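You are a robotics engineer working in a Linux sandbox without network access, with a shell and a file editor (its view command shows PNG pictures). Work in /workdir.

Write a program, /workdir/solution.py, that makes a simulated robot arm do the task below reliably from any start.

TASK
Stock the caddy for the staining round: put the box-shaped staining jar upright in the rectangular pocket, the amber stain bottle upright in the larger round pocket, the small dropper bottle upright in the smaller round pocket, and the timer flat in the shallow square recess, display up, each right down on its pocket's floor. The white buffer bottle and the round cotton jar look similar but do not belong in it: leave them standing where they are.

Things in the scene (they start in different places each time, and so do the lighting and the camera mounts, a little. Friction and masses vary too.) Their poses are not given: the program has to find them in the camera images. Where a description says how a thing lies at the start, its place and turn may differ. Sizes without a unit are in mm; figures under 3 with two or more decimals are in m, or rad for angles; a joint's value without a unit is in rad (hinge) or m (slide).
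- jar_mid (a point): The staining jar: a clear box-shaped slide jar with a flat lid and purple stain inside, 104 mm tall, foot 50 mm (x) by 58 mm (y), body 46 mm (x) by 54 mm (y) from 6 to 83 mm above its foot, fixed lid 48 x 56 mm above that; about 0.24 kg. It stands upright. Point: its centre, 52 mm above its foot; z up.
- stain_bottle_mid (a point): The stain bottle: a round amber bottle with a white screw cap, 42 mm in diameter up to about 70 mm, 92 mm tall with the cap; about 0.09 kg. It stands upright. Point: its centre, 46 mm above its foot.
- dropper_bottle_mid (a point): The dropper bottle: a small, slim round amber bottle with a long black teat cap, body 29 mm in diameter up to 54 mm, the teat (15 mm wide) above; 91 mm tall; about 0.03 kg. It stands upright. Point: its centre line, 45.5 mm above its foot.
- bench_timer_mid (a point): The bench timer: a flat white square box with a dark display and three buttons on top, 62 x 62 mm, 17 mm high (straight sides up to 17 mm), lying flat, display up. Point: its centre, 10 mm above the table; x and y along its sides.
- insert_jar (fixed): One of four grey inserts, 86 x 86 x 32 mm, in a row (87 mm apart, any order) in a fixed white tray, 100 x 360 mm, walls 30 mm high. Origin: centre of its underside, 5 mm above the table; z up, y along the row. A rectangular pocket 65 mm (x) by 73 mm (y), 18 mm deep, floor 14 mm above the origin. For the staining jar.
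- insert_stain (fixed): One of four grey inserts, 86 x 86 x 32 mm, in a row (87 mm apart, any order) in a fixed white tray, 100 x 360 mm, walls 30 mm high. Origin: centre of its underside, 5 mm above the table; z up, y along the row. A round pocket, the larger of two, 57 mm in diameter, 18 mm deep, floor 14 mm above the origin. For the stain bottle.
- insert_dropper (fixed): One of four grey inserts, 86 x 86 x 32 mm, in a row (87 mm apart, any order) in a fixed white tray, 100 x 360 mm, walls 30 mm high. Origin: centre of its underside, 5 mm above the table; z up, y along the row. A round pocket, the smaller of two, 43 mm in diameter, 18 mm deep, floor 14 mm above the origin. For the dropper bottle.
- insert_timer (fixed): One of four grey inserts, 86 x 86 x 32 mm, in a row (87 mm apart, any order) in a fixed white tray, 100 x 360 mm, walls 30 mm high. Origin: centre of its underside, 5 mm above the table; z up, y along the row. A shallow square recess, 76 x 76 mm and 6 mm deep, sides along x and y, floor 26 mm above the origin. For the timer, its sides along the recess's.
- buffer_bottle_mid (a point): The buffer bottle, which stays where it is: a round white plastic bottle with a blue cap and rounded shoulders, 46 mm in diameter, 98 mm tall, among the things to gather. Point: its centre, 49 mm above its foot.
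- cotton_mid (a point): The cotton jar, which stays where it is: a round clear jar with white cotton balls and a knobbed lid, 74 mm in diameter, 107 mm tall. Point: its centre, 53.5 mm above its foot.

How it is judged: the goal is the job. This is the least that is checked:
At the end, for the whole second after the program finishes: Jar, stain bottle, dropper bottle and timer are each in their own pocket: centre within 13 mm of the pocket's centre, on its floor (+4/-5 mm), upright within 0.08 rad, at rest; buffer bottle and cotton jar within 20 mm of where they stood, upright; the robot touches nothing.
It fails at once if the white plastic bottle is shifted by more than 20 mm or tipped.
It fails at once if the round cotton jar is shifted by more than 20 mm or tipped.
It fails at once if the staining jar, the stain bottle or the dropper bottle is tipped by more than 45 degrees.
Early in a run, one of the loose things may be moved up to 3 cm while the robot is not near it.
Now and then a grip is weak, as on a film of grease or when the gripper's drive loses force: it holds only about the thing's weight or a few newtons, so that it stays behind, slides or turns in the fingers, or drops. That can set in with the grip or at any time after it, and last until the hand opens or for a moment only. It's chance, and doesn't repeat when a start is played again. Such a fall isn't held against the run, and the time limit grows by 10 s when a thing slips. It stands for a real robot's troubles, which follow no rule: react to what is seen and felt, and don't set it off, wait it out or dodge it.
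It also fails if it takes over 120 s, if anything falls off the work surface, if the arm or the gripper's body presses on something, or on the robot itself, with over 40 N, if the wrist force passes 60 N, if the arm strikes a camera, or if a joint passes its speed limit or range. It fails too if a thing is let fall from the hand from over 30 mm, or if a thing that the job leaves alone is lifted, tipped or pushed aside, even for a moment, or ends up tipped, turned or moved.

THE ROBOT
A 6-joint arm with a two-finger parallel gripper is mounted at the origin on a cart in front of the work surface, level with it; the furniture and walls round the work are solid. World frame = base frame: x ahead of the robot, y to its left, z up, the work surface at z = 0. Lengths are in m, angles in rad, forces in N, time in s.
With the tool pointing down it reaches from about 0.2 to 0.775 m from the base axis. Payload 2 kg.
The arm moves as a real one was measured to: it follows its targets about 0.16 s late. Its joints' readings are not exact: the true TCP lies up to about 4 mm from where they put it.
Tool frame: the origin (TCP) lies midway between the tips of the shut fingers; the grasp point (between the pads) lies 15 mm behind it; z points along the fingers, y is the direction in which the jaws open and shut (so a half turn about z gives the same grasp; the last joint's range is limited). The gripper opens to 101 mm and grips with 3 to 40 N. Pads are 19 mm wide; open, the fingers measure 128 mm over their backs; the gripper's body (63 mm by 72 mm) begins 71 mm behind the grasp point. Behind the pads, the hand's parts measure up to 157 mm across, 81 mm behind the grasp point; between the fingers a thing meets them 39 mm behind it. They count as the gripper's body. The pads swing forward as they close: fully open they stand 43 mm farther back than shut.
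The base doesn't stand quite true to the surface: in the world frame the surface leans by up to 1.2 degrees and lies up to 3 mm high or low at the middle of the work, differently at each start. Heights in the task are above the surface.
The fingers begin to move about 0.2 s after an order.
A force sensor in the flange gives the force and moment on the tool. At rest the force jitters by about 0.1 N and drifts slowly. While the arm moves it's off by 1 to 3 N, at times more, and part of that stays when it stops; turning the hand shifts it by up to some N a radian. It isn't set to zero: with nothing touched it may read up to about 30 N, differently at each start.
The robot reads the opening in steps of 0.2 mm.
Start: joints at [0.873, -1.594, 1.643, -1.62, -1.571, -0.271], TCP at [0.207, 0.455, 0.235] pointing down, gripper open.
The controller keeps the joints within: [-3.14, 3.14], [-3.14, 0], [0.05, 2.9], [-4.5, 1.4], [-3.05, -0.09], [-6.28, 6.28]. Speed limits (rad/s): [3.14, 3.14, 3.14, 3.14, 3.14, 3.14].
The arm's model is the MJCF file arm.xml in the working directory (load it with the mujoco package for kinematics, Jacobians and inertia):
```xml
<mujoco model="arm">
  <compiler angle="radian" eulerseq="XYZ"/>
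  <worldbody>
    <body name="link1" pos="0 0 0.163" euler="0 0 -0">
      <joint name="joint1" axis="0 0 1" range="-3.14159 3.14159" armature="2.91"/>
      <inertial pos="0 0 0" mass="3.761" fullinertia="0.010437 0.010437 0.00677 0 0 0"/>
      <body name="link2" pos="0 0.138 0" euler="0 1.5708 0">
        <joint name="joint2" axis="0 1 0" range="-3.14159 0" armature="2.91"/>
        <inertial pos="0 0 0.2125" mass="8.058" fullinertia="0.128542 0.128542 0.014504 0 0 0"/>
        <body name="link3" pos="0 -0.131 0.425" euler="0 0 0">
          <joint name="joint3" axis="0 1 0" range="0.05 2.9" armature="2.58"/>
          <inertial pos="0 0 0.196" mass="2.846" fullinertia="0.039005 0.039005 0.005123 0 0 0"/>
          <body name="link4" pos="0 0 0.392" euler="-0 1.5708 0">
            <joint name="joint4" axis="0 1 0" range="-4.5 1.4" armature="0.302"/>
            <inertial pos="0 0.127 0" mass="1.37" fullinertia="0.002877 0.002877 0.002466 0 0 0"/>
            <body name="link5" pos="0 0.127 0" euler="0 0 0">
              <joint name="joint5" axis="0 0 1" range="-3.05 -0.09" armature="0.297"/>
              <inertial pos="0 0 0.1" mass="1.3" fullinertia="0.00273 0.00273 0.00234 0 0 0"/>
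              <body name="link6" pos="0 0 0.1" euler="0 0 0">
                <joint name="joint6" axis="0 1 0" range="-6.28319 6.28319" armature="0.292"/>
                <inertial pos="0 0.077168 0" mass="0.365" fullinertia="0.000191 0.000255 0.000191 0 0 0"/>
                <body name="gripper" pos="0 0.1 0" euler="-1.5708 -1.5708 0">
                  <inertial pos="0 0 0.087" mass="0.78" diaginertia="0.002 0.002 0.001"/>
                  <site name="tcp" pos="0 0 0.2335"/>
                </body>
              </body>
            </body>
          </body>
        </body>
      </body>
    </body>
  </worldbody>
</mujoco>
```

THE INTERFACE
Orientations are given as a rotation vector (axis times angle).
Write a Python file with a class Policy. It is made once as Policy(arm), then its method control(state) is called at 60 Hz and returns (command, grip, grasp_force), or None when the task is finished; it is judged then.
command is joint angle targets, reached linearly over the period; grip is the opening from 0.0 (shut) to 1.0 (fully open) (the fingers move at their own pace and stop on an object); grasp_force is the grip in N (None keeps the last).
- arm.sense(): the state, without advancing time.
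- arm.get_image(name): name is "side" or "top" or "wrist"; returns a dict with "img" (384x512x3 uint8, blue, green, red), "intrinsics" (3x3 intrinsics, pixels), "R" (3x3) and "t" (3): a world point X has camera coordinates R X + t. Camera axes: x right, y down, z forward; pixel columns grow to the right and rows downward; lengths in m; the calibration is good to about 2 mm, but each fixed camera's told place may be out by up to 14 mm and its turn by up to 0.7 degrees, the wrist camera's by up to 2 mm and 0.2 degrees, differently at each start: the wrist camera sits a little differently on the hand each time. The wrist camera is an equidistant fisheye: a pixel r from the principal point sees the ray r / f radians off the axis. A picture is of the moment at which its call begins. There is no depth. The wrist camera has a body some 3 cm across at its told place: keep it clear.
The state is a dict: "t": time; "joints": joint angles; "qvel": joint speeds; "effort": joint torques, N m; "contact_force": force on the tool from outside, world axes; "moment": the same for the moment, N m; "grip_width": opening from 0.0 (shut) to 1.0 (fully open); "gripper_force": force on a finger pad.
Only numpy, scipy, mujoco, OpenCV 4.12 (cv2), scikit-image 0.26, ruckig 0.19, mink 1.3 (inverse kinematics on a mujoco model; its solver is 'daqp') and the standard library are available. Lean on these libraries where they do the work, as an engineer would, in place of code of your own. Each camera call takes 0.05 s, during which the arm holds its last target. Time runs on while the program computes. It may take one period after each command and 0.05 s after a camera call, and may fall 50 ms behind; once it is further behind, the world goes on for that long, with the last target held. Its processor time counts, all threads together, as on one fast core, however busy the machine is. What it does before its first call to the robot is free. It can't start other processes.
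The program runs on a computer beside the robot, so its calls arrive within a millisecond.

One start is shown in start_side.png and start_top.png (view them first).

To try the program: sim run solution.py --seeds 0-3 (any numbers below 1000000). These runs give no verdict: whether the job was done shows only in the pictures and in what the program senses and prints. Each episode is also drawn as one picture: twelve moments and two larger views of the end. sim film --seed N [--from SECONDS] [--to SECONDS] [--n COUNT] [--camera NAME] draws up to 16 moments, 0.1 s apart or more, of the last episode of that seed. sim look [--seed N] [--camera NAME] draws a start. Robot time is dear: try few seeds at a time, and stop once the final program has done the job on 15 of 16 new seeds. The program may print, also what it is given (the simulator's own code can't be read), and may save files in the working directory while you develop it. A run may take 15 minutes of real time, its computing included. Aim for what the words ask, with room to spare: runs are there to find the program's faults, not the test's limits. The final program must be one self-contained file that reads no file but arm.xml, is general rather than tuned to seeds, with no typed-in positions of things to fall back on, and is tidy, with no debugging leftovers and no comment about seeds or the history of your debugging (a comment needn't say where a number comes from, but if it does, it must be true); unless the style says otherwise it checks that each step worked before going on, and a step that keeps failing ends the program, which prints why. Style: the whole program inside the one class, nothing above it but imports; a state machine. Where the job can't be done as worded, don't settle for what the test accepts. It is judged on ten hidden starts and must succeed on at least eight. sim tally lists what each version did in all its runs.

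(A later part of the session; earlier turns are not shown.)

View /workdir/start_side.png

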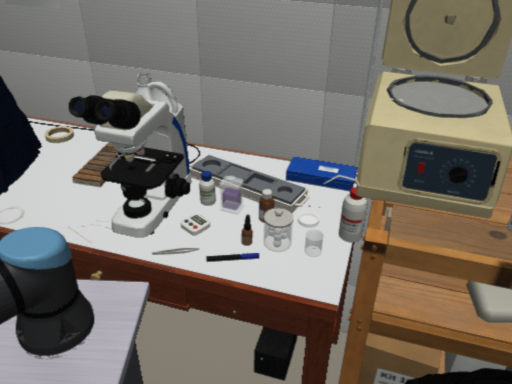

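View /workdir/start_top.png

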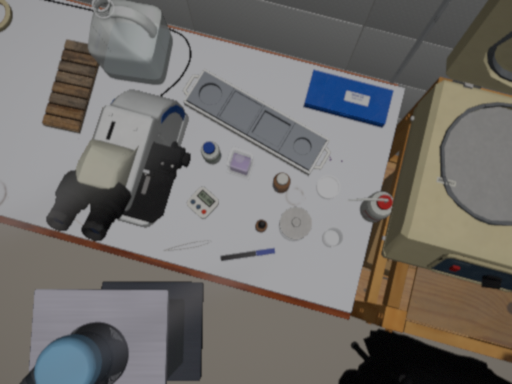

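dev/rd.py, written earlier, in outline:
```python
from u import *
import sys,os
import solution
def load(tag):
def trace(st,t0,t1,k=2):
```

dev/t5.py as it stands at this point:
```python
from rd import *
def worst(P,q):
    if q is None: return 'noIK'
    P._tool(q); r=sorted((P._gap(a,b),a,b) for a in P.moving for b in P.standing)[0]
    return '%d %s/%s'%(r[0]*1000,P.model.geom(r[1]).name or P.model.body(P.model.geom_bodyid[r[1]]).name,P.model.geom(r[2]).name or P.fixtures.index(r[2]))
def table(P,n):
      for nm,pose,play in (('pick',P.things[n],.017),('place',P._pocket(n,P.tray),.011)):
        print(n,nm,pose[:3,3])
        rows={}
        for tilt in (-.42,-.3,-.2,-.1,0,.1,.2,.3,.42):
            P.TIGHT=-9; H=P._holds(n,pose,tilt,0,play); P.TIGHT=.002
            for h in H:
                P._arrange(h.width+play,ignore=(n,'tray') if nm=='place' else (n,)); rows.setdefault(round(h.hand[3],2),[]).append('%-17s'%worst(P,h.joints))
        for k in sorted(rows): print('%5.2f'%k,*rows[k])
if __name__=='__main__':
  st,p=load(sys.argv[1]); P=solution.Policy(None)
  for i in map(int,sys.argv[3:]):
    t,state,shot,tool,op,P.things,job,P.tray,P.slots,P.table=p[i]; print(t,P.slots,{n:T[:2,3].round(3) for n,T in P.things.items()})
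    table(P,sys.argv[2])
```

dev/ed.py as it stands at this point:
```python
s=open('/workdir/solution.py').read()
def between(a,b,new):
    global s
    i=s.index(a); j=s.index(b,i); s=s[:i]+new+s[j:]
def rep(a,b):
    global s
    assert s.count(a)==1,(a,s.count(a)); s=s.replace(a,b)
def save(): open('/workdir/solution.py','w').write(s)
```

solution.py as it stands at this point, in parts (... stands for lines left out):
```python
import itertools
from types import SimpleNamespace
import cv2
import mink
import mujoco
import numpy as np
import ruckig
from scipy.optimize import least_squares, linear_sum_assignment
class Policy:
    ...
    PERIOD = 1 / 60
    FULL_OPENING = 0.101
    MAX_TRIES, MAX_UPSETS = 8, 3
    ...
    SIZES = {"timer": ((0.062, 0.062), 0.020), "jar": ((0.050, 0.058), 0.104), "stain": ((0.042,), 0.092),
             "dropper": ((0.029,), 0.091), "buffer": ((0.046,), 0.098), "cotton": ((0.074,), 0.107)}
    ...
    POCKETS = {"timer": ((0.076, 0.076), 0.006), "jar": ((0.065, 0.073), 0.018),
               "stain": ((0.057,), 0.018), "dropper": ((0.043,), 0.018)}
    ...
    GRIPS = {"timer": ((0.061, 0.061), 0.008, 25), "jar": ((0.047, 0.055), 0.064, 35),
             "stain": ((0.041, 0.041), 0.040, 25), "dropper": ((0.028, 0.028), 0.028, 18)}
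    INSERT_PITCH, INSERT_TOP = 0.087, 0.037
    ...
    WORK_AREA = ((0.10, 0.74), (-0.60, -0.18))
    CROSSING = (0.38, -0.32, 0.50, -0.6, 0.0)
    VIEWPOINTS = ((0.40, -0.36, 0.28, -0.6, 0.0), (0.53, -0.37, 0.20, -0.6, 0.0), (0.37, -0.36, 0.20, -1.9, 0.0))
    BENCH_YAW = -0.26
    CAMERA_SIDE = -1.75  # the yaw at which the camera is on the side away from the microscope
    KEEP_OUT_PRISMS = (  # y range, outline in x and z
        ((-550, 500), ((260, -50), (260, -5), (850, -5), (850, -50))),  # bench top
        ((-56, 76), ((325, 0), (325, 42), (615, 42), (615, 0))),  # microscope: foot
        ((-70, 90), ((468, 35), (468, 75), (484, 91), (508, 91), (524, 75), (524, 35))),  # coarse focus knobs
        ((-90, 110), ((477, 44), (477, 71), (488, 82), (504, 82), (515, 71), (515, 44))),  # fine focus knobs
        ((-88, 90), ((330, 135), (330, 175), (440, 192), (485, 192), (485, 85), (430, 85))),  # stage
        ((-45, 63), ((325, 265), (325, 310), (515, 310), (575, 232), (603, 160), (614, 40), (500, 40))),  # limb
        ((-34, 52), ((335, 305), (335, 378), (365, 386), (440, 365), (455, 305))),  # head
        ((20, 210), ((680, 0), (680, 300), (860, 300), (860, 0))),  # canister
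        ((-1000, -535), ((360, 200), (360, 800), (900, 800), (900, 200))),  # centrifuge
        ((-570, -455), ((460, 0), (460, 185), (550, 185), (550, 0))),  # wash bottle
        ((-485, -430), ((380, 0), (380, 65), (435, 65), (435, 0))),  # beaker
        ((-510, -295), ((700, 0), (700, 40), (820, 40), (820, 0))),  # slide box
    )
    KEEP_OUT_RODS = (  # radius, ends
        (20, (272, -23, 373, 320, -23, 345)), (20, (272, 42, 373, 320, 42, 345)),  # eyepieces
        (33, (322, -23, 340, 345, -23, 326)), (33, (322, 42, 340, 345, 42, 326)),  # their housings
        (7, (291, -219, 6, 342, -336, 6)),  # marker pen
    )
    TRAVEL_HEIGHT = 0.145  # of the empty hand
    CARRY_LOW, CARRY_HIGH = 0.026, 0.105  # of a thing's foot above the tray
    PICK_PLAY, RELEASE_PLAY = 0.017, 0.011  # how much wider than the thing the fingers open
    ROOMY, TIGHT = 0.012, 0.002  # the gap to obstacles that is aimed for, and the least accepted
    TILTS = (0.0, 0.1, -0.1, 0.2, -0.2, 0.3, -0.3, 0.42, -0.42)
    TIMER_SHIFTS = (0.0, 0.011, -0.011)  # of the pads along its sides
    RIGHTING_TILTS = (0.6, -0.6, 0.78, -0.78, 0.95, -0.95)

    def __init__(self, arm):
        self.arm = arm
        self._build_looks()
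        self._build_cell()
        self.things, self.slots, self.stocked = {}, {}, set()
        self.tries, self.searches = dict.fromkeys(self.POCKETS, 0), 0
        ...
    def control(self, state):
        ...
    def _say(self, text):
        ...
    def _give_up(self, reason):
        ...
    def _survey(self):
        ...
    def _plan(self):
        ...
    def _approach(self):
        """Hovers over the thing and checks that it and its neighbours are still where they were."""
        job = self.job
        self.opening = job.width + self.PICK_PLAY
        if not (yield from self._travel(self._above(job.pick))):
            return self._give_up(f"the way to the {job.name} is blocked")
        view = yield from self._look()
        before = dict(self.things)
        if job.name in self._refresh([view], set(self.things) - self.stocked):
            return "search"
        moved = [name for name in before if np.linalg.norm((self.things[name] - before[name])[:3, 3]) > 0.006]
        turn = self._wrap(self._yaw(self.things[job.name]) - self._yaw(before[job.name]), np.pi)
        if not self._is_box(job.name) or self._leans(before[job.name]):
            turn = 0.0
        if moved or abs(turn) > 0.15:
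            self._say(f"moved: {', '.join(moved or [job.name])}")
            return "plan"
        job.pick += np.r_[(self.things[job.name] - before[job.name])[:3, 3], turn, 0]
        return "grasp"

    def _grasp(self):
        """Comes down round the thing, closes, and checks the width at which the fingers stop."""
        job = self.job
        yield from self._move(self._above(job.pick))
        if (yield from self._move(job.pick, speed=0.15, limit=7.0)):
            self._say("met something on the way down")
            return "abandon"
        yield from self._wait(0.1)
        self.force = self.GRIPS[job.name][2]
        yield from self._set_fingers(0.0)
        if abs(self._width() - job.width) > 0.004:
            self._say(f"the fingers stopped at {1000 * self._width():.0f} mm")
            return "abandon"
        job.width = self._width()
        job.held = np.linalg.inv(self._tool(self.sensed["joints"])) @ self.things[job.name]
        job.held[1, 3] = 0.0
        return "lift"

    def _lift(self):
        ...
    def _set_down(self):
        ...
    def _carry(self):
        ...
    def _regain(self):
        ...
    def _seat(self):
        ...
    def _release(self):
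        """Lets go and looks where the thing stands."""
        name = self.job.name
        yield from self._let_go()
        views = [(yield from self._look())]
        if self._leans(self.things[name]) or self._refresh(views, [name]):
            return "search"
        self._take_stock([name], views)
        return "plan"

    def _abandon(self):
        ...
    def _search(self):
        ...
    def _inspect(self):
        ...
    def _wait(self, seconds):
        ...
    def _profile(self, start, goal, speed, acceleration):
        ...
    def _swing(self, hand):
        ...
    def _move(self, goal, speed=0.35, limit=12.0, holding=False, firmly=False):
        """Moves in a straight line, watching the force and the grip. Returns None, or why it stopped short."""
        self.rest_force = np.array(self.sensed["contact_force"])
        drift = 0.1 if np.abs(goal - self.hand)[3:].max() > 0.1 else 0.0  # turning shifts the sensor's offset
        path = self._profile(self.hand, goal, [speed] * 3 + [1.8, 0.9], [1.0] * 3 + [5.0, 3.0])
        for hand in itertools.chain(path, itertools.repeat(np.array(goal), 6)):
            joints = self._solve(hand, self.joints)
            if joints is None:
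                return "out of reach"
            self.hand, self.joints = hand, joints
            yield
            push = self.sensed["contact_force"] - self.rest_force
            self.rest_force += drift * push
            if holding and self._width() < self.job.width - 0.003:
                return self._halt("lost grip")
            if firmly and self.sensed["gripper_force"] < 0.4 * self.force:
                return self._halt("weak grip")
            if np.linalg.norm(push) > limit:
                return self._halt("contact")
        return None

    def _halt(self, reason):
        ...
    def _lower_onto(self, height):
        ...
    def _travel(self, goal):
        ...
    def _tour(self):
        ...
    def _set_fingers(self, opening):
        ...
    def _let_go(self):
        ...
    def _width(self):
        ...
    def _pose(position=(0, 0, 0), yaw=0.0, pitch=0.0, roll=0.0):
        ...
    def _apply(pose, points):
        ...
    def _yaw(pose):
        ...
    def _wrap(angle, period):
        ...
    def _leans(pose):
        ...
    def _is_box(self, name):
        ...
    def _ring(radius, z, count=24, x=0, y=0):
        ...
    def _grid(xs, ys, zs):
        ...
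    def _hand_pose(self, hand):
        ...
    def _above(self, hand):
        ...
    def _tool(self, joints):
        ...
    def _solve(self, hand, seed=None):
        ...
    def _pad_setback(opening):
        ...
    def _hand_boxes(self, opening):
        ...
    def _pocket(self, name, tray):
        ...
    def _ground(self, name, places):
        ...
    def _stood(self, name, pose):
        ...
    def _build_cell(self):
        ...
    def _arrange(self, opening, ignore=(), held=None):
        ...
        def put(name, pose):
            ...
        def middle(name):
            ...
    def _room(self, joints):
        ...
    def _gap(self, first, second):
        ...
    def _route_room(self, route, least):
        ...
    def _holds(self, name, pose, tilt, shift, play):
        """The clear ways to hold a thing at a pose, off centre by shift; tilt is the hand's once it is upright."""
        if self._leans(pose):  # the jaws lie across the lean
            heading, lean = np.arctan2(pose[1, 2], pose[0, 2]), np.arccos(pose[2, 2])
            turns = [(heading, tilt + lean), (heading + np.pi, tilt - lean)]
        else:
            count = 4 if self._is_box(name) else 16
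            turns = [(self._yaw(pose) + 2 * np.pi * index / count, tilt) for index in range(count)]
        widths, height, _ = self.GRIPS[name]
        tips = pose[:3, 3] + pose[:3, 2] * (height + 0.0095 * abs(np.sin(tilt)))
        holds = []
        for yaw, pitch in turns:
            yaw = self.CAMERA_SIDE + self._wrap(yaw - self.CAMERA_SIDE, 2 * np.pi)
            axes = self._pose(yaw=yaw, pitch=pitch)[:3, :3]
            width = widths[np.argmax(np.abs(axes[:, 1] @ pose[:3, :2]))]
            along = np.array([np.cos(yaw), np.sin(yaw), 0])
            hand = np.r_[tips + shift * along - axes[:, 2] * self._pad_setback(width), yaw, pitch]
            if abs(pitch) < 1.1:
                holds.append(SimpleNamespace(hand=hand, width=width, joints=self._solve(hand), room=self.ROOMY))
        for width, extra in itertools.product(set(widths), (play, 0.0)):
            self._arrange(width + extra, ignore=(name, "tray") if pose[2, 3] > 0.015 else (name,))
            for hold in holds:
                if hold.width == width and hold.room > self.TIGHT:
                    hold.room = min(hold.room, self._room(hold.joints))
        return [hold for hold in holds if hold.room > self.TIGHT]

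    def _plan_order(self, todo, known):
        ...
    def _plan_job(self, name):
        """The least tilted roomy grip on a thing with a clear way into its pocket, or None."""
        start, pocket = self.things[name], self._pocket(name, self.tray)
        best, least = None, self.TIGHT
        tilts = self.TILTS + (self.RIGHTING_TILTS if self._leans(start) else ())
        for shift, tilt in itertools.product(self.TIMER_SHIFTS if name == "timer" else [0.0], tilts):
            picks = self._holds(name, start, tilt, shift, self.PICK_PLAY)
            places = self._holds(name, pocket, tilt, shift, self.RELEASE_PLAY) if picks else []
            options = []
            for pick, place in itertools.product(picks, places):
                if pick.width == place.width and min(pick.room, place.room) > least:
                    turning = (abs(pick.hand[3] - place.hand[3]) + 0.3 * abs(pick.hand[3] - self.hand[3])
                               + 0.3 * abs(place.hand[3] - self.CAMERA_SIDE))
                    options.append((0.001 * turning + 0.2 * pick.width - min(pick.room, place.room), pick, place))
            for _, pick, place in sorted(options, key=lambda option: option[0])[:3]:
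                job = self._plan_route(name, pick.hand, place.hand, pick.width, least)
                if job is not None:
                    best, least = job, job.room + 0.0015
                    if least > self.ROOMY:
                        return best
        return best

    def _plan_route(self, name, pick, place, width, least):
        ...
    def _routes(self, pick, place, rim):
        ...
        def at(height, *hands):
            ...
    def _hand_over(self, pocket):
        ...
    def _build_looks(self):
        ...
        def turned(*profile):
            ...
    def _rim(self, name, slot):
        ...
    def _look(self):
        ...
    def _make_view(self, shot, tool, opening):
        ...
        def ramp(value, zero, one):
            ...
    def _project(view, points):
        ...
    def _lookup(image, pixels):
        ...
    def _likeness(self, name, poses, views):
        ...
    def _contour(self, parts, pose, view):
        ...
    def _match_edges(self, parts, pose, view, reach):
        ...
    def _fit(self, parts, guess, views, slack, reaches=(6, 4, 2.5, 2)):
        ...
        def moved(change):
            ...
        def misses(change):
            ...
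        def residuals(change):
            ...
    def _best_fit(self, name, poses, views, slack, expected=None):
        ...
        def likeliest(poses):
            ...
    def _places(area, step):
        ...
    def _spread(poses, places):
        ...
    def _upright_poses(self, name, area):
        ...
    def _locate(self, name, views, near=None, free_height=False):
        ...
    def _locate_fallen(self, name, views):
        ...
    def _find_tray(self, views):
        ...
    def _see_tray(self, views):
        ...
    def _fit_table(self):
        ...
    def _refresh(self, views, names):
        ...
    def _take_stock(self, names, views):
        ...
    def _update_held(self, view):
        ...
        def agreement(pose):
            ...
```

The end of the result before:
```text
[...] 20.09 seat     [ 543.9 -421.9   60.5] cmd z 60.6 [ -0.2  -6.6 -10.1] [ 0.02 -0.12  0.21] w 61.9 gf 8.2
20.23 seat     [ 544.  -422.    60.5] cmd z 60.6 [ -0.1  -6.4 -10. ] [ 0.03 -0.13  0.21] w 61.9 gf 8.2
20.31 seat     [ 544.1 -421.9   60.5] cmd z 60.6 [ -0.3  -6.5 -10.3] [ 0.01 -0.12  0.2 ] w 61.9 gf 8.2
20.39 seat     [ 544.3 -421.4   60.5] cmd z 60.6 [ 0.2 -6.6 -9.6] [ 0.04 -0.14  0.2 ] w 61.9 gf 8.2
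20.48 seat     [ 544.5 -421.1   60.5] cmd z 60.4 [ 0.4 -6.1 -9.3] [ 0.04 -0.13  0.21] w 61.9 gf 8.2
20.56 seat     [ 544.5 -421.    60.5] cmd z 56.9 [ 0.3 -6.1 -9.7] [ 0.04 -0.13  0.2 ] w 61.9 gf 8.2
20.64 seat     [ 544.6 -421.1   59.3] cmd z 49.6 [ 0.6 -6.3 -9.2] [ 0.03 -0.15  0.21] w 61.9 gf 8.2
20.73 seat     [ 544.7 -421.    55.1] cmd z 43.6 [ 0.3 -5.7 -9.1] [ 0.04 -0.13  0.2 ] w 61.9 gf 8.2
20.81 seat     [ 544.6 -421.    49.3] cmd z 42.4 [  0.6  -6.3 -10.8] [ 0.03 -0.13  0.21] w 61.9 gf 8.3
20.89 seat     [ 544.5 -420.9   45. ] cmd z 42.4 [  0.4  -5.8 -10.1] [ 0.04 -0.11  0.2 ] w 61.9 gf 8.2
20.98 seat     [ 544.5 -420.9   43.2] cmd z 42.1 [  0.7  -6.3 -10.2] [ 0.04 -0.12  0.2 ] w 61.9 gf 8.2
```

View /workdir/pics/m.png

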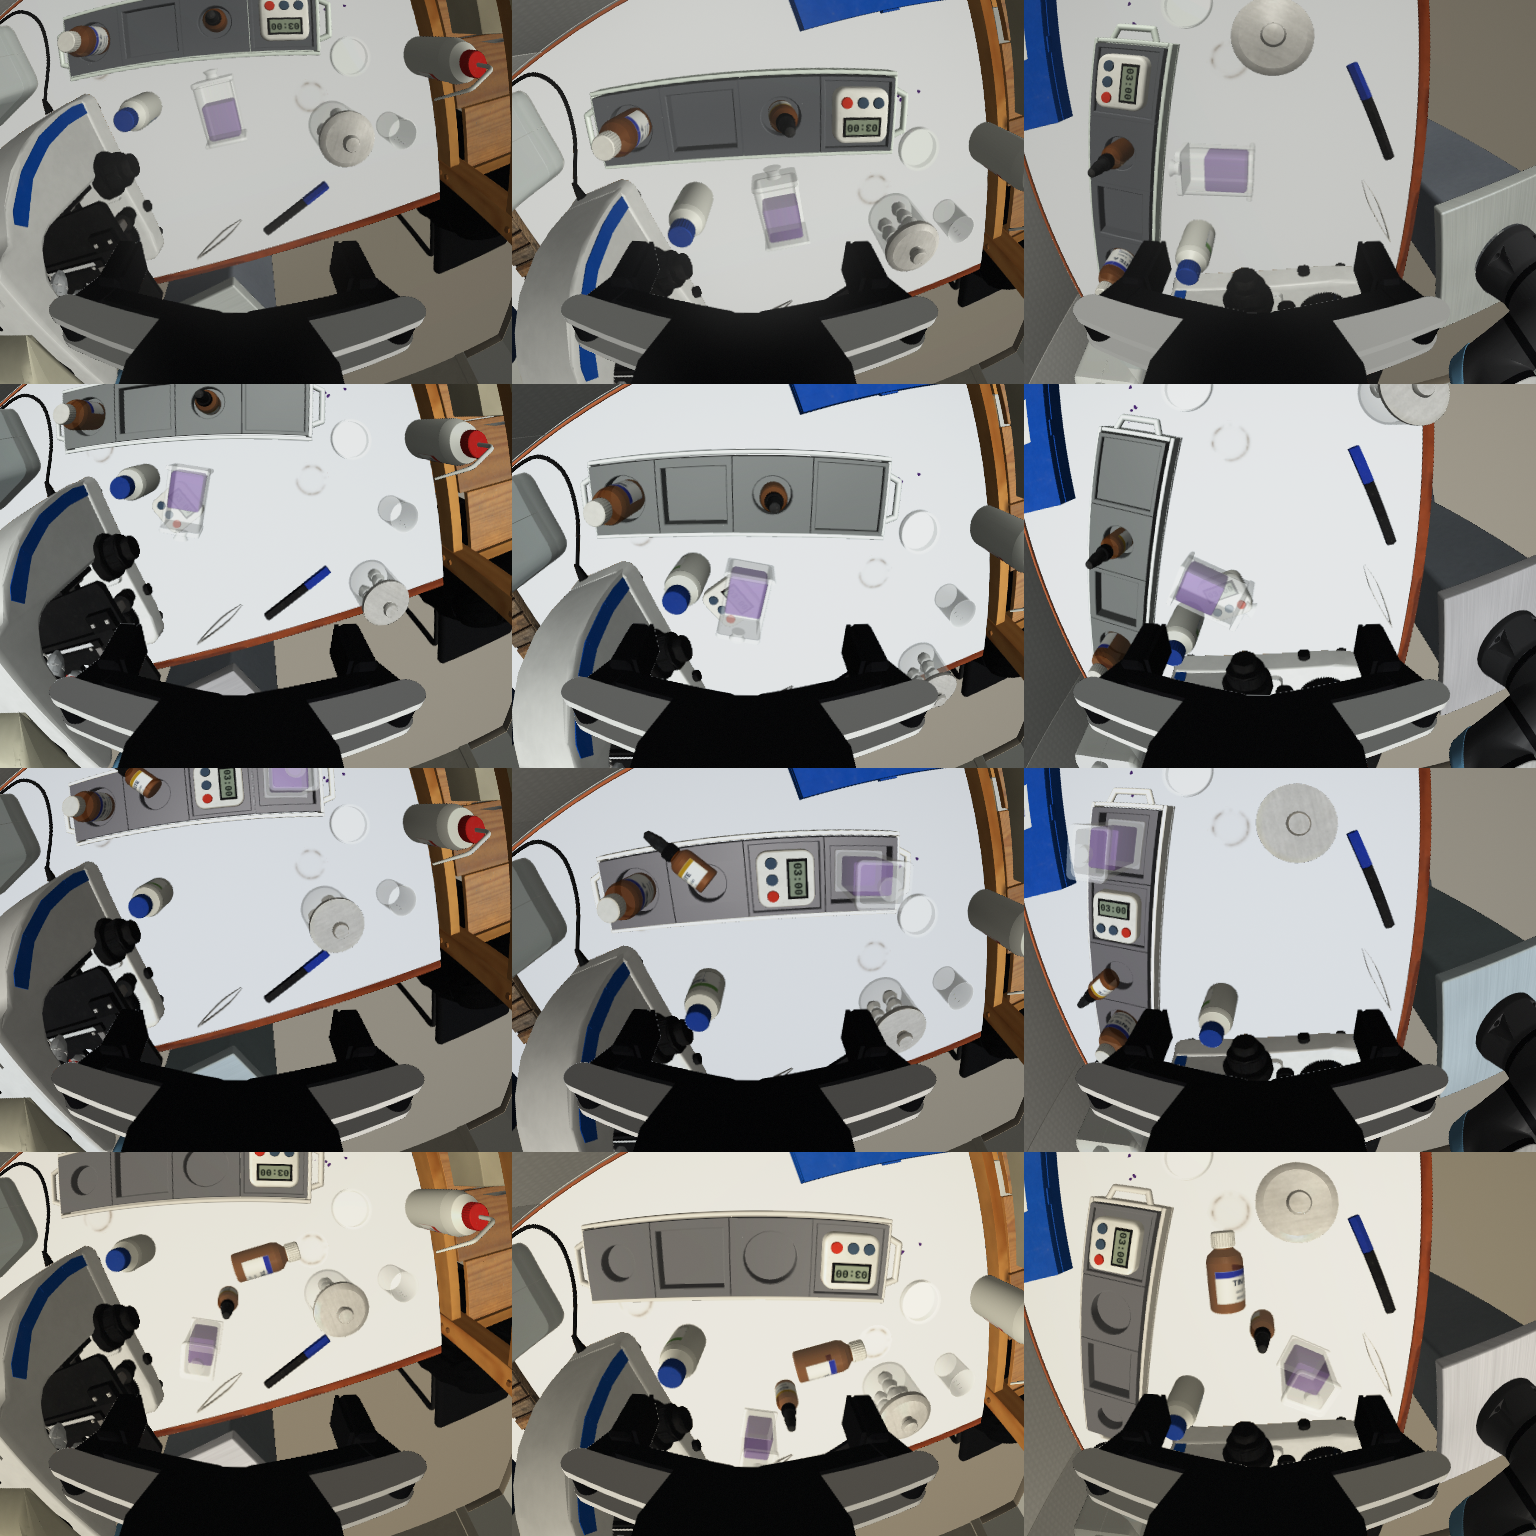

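```bash
cd /workdir/dev; export OMP_NUM_THREADS=1; cat > t16.py <<'E'
from rd import *
from t5 import worst
for tag,n in (('14d8','stain'),('64b2','jar'),('0c8a','dropper')):
    st,p=load(tag); P=solution.Policy(None); P.sensed={'t':0}
    t,state,shot,tool,op,P.things,job,P.tray,P.slots,P.table=p[-1]
    if state=='search': P.things[n]=P._locate_fallen(n,[P._make_view(*x[2:5]) for x in p[-3:]])
    else: P.things['jar']=P._pocket('jar',P.tray)
    print(tag,n,P.things[n].round(3))
    for tilt in (-.95,-.78,-.6,-.42,0,.42,.6,.78,.95):
        P.TIGHT=-9; H=P._holds(n,P.things[n],tilt,0,.017); P.TIGHT=.002; Q=P._holds(n,P._pocket(n,P.tray),tilt,0,.011)
        for h in H:
            P._arrange(h.width+.017,ignore=(n,)); print(tilt,h.hand.round(2),worst(P,h.joints),[(round(q.hand[3],1).item(),int(q.room*1000)) for q in Q])
E
python t16.py
```

```text
14d8 stain [[ 0.025  0.955 -0.295  0.417]
 [-0.009 -0.295 -0.956 -0.361]
 [-1.     0.026  0.001  0.028]
 [ 0.     0.     0.     1.   ]]
-0.95 [ 0.4  -0.4   0.02 -1.87  0.62] -33 gripper/9 [(-0.2, 12), (0.2, 12), (0.6, 5)]
-0.78 [ 0.4  -0.4   0.02 -1.87  0.79] -46 link6/8 [(-0.6, 2), (-0.2, 12), (0.2, 12), (0.6, 6)]
-0.6 [ 0.41 -0.4   0.02 -1.87  0.97] -68 link6/9 [(-0.2, 12), (0.2, 12), (0.6, 9)]
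0.6 [ 0.41 -0.4   0.02  1.27 -0.97] -68 link6/9 [(-3.4, 12), (-3.0, 12), (-2.6, 9)]
0.78 [ 0.4  -0.4   0.02  1.27 -0.79] -46 link6/8 [(-3.7, 2), (-3.4, 12), (-3.0, 2), (-2.6, 6)]
0.95 [ 0.4  -0.4   0.02  1.27 -0.62] -9 hand3/cotton [(-3.4, 12), (-2.6, 5)]
64b2 jar [[ 0.01   0.376  0.926  0.395]
 [-0.016  0.926 -0.376 -0.331]
 [-1.    -0.011  0.015  0.028]
 [ 0.     0.     0.     1.   ]]
-0.95 [ 0.46 -0.36  0.02 -0.39  0.61] -37 link2/13 []
-0.78 [ 0.45 -0.35  0.02 -0.39  0.78] -50 link2/12 []
-0.6 [ 0.45 -0.35  0.02 -0.39  0.96] -76 link2/14 [(1.0, 3), (-2.1, 5)]
0.6 [ 0.45 -0.35  0.02 -3.53 -0.96] -76 link2/14 [(1.0, 5), (-2.1, 3)]
0.78 [ 0.45 -0.35  0.02 -3.53 -0.78] -50 link2/12 []
0.95 [ 0.46 -0.36  0.02 -3.53 -0.61] -37 link2/13 []
0c8a dropper [[-0.045 -0.284  0.958  0.587]
 [-0.015  0.959  0.283 -0.353]
 [-0.999 -0.002 -0.048  0.05 ]
 [ 0.     0.     0.     1.   ]]
-0.95 [ 0.62 -0.34  0.05  0.29  0.67] -79 link3/6 [(-0.1, 11), (0.3, 12)]
-0.78 [ 0.62 -0.34  0.05  0.29  0.84] noIK [(-0.1, 12), (0.3, 12), (0.7, 10)]
-0.6 [ 0.62 -0.34  0.05  0.29  1.02] noIK [(-0.1, 12), (0.3, 12), (0.7, 12)]
0.6 [ 0.62 -0.34  0.05 -2.85 -1.02] noIK [(-3.3, 12), (-2.9, 12), (-2.5, 12)]
0.78 [ 0.62 -0.34  0.05 -2.85 -0.84] noIK [(-3.3, 12), (-2.9, 12), (-2.5, 10)]
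0.95 [ 0.62 -0.34  0.05 -2.85 -0.67] -79 link3/6 [(-3.3, 11), (-2.9, 12)]
```

```bash
cd /workdir/dev; export OMP_NUM_THREADS=1; cat > e4.py <<'E'
from ed import *
rep("    RIGHTING_TILTS = (0.6, -0.6, 0.78, -0.78, 0.95, -0.95)\n","")
rep("""        tilts = self.TILTS + (self.RIGHTING_TILTS if self._leans(start) else ())
""","")
rep('else [0.0], tilts)','else [0.0], self.TILTS)')
rep('''            return "search"
        self.things[name] = pose
''','''            return "search"
        if pose[2, 2] < np.cos(np.pi / 4):
            return self._give_up(f"the {name} has toppled over")
        self.things[name] = pose
''')
rep("< 0.4 * self.force","< 0.7 * self.force")
rep("""            if abs(pitch) < 1.1:
                holds.append(""","""            holds.append(""")
save()
E
python e4.py; awk 'length>120{print NR": "length": "$0}' ../solution.py; python -m pyflakes ../solution.py 2>&1 | head
```

```text
496: 124:         return tray @ self._pose((0, (self.slots[name] - 1.5) * self.INSERT_PITCH, self.INSERT_TOP - self.POCKETS[name][1]))
524: 123:                                    ("link4", 0.042, (0, -0.02, 0, 0, 0.12, 0)), ("link5", 0.042, (0, 0, -0.02, 0, 0, 0.1)),
537: 121:             spec.add_mesh(name=f"prism{index}", uservert=np.ravel([(x, y, z) for x, z in outline for y in sides]) / 1000)
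731: 129:             "timer": [("dark", grid((-22, 22), (-22, 0), (18,)))] + [("dark", ring(6.2, 18.5, 16, x, 16)) for x in (-18, 0, 18)],
737: 121:             "buffer": [("any", turned((20.5, 0), (22.7, 3), (22.7, 65), (14, 81))), ("any", turned((14, 81), (14, 98)))],
747: 130:             "dropper": [("black", grid((0,), (0,), (62, 72, 84))), ("amber", ring(12.5, 41, 12)), ("not black", ring(13, 90, 8))],
749: 139:             "cotton": [("rim", ring(37, 90, 12)), ("rim", ring(10, 106, 8)), ("not dark", ring(26, 93, 8)), ("not rim", ring(26, 93, 12))],
976: 128:         supports = [[self._fit([self._rim(name, slot)], rough, views, slack, (3, 2))[1] for slot in range(4)] for name in names]
993: 122:         self.table = least_squares(lambda plane: np.r_[plane[0] + feet[:, :2] @ plane[1:] - feet[:, 2], 0.05 * plane[1:]],
```

```bash
cd /workdir/dev; export OMP_NUM_THREADS=1; cat > e5.py <<'E'
from ed import *
rep("""        return tray @ self._pose((0, (self.slots[name] - 1.5) * self.INSERT_PITCH, self.INSERT_TOP - self.POCKETS[name][1]))
""","""        along = (self.slots[name] - 1.5) * self.INSERT_PITCH
        return tray @ self._pose((0, along, self.INSERT_TOP - self.POCKETS[name][1]))
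""")
between("""        for body, radius, ends in (("link2\"""","            spec.body(body).add_geom","""        for body, radius, ends in (
                ("link2", 0.050, (0, 0, 0, 0, 0, 0.4)), ("link2", 0.060, (0, 0, 0.38, 0, 0, 0.425)),
                ("link3", 0.060, (0, 0.02, 0, 0, 0.14, 0)), ("link3", 0.040, (0, 0, 0, 0, 0, 0.392)),
                ("link4", 0.042, (0, -0.02, 0, 0, 0.12, 0)), ("link5", 0.042, (0, 0, -0.02, 0, 0, 0.1)),
                ("link6", 0.042, (0, -0.02, 0, 0, 0.08, 0)),
                ("gripper", 0.020, (0.03, 0, 0.045, 0.099, 0.0045, 0.06))):  # the camera
""")
rep("""            spec.add_mesh(name=f"prism{index}", uservert=np.ravel([(x, y, z) for x, z in outline for y in sides]) / 1000)
""","""            corners = [(x, y, z) for x, z in outline for y in sides]
            spec.add_mesh(name=f"prism{index}", uservert=np.ravel(corners) / 1000)
""")
rep("""(18,)))] + [("dark", ring(6.2, 18.5, 16, x, 16)) for x in (-18, 0, 18)],""","""(18,))),
                      *[("dark", ring(6.2, 18.5, 16, x, 16)) for x in (-18, 0, 18)]],""")
rep("""(14, 81))), ("any", turned((14, 81), (14, 98)))],""","""(14, 81))),
                       ("any", turned((14, 81), (14, 98)))],""")
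rep("""ring(12.5, 41, 12)), ("not black",""","""ring(12.5, 41, 12)),
                        ("not black",""")
rep("""ring(26, 93, 8)), ("not rim",""","""ring(26, 93, 8)),
                       ("not rim",""")
rep("""for slot in range(4)] for name in names]""","""for slot in range(4)]
                    for name in names]""")
rep("""        self.table = least_squares(lambda plane: np.r_[plane[0] + feet[:, :2] @ plane[1:] - feet[:, 2], 0.05 * plane[1:]],
                                   np.zeros(3), loss="soft_l1", f_scale=0.001).x
""","""        self.table = least_squares(
            lambda plane: np.r_[plane[0] + feet[:, :2] @ plane[1:] - feet[:, 2], 0.05 * plane[1:]],
            np.zeros(3), loss="soft_l1", f_scale=0.001).x
""")
rep("""        yield from self._move(self._above(job.pick))
        if (yield from self._move(job.pick, speed=0.15, limit=7.0)):
            self._say("met something on the way down")
""","""        trouble = yield from self._move(self._above(job.pick))
        trouble = trouble or (yield from self._move(job.pick, speed=0.15, limit=7.0))
        if trouble:
            self._say(f"{trouble} on the way down to the {job.name}")
""")
rep("""        self.sensed = self.joints =""","""        self.moving = self.standing = None
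        self.sensed = self.joints =""")
save()
E
python e5.py; awk 'length>120' ../solution.py; cd ..; sim run solution.py --seeds 100-103
```

```text
seed 100: ran (58.86 s, 4.74 s of it while the program computed)
  peaks (forces smoothed over 0.04 s; joint_speed as a share of its limit): {'wrist_N': 8.74, 'joint_speed': 0.57}
  printed:
      13.3 s  plan: stain next, with 12 mm of room
      23.9 s  release: the stain is in its pocket, 1.1 mm off centre
      23.9 s  plan: dropper next, with 12 mm of room
      35.1 s  release: the dropper is in its pocket, 1.0 mm off centre
      35.1 s  plan: jar next, with 12 mm of room
      46.4 s  release: the jar is in its pocket, 0.8 mm off centre
      46.4 s  plan: timer next, with 8 mm of room
      55.8 s  release: the timer is in its pocket, 0.2 mm off centre
      57.5 s  inspect: the timer is in its pocket, 0.4 mm off centre
      57.5 s  inspect: the jar is in its pocket, 0.7 mm off centre
      57.5 s  inspect: the stain is in its pocket, 0.8 mm off centre
      57.5 s  inspect: the dropper is in its pocket, 0.9 mm off centre
      57.5 s  inspect: the caddy is stocked
seed 101: ran (59.55 s, 5.07 s of it while the program computed)
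  peaks (forces smoothed over 0.04 s; joint_speed as a share of its limit): {'wrist_N': 9.76, 'joint_speed': 0.72}
  printed:
       8.2 s  plan: stain next, with 12 mm of room
      10.8 s  approach: moved: stain
      11.2 s  plan: stain next, with 12 mm of room
      21.3 s  release: the stain is in its pocket, 0.5 mm off centre
      21.4 s  plan: dropper next, with 11 mm of room
      32.6 s  release: the dropper is in its pocket, 1.2 mm off centre
      32.7 s  plan: jar next, with 12 mm of room
      43.7 s  release: the jar is in its pocket, 0.9 mm off centre
      43.7 s  plan: timer next, with 10 mm of room
      56.5 s  release: the timer is in its pocket, 1.0 mm off centre
      58.2 s  inspect: the timer is in its pocket, 1.4 mm off centre
      58.2 s  inspect: the jar is in its pocket, 1.1 mm off centre
      58.2 s  inspect: the stain is in its pocket, 1.0 mm off centre
      58.2 s  inspect: the dropper is in its pocket, 1.3 mm off centre
      58.2 s  inspect: the caddy is stocked
seed 102: ran (63.53 s, 6.74 s of it while the program computed)
  peaks (forces smoothed over 0.04 s; joint_speed as a share of its limit): {'wrist_N': 8.81, 'joint_speed': 0.59}
  printed:
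       8.3 s  plan: dropper next, with 12 mm of room
      11.4 s  approach: moved: jar
      11.5 s  plan: dropper next, with 12 mm of room
      21.0 s  release: the dropper is in its pocket, 1.0 mm off centre
      21.0 s  plan: jar next, with 12 mm of room
      26.8 s  lift: jar: weak grip
      28.8 s  release: the jar is not in its pocket
      28.8 s  plan: jar next, with 12 mm of room
      39.8 s  release: the jar is in its pocket, 0.4 mm off centre
      39.9 s  plan: stain next, with 12 mm of room
      49.8 s  release: the stain is in its pocket, 0.6 mm off centre
      49.9 s  plan: timer next, with 10 mm of room
      60.4 s  release: the timer is in its pocket, 0.6 mm off centre
      62.2 s  inspect: the timer is in its pocket, 0.2 mm off centre
      62.2 s  inspect: the jar is in its pocket, 0.9 mm off centre
      62.2 s  inspect: the stain is in its pocket, 0.9 mm off centre
      62.2 s  inspect: the dropper is in its pocket, 0.9 mm off centre
      62.2 s  inspect: the caddy is stocked
seed 103: ran (55.88 s, 3.86 s of it while the program computed)
  peaks (forces smoothed over 0.04 s; joint_speed as a share of its limit): {'wrist_N': 9.08, 'joint_speed': 0.71}
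  printed:
       8.4 s  plan: timer next, with 12 mm of room
       9.9 s  approach: moved: timer
      10.0 s  plan: jar next, with 12 mm of room
      20.1 s  release: the jar is in its pocket, 0.5 mm off centre
      20.1 s  plan: dropper next, with 12 mm of room
      31.0 s  release: the dropper is in its pocket, 0.4 mm off centre
      31.0 s  plan: stain next, with 12 mm of room
      41.2 s  release: the stain is in its pocket, 0.6 mm off centre
      41.3 s  plan: timer next, with 9 mm of room
      53.3 s  release: the timer is in its pocket, 0.9 mm off centre
      54.5 s  inspect: the timer is in its pocket, 0.9 mm off centre
      54.5 s  inspect: the jar is in its pocket, 0.6 mm off centre
      54.5 s  inspect: the stain is in its pocket, 0.7 mm off centre
      54.5 s  inspect: the dropper is in its pocket, 0.7 mm off centre
      54.5 s  inspect: the caddy is stocked
seed 100 drawn, picture: /workdir/pics/film_53_100.png
seed 101 drawn, picture: /workdir/pics/film_53_101.png
seed 102 drawn, picture: /workdir/pics/film_53_102.png
seed 103 drawn, picture: /workdir/pics/film_53_103.png
4 run
```

View /workdir/pics/film_53_100.png

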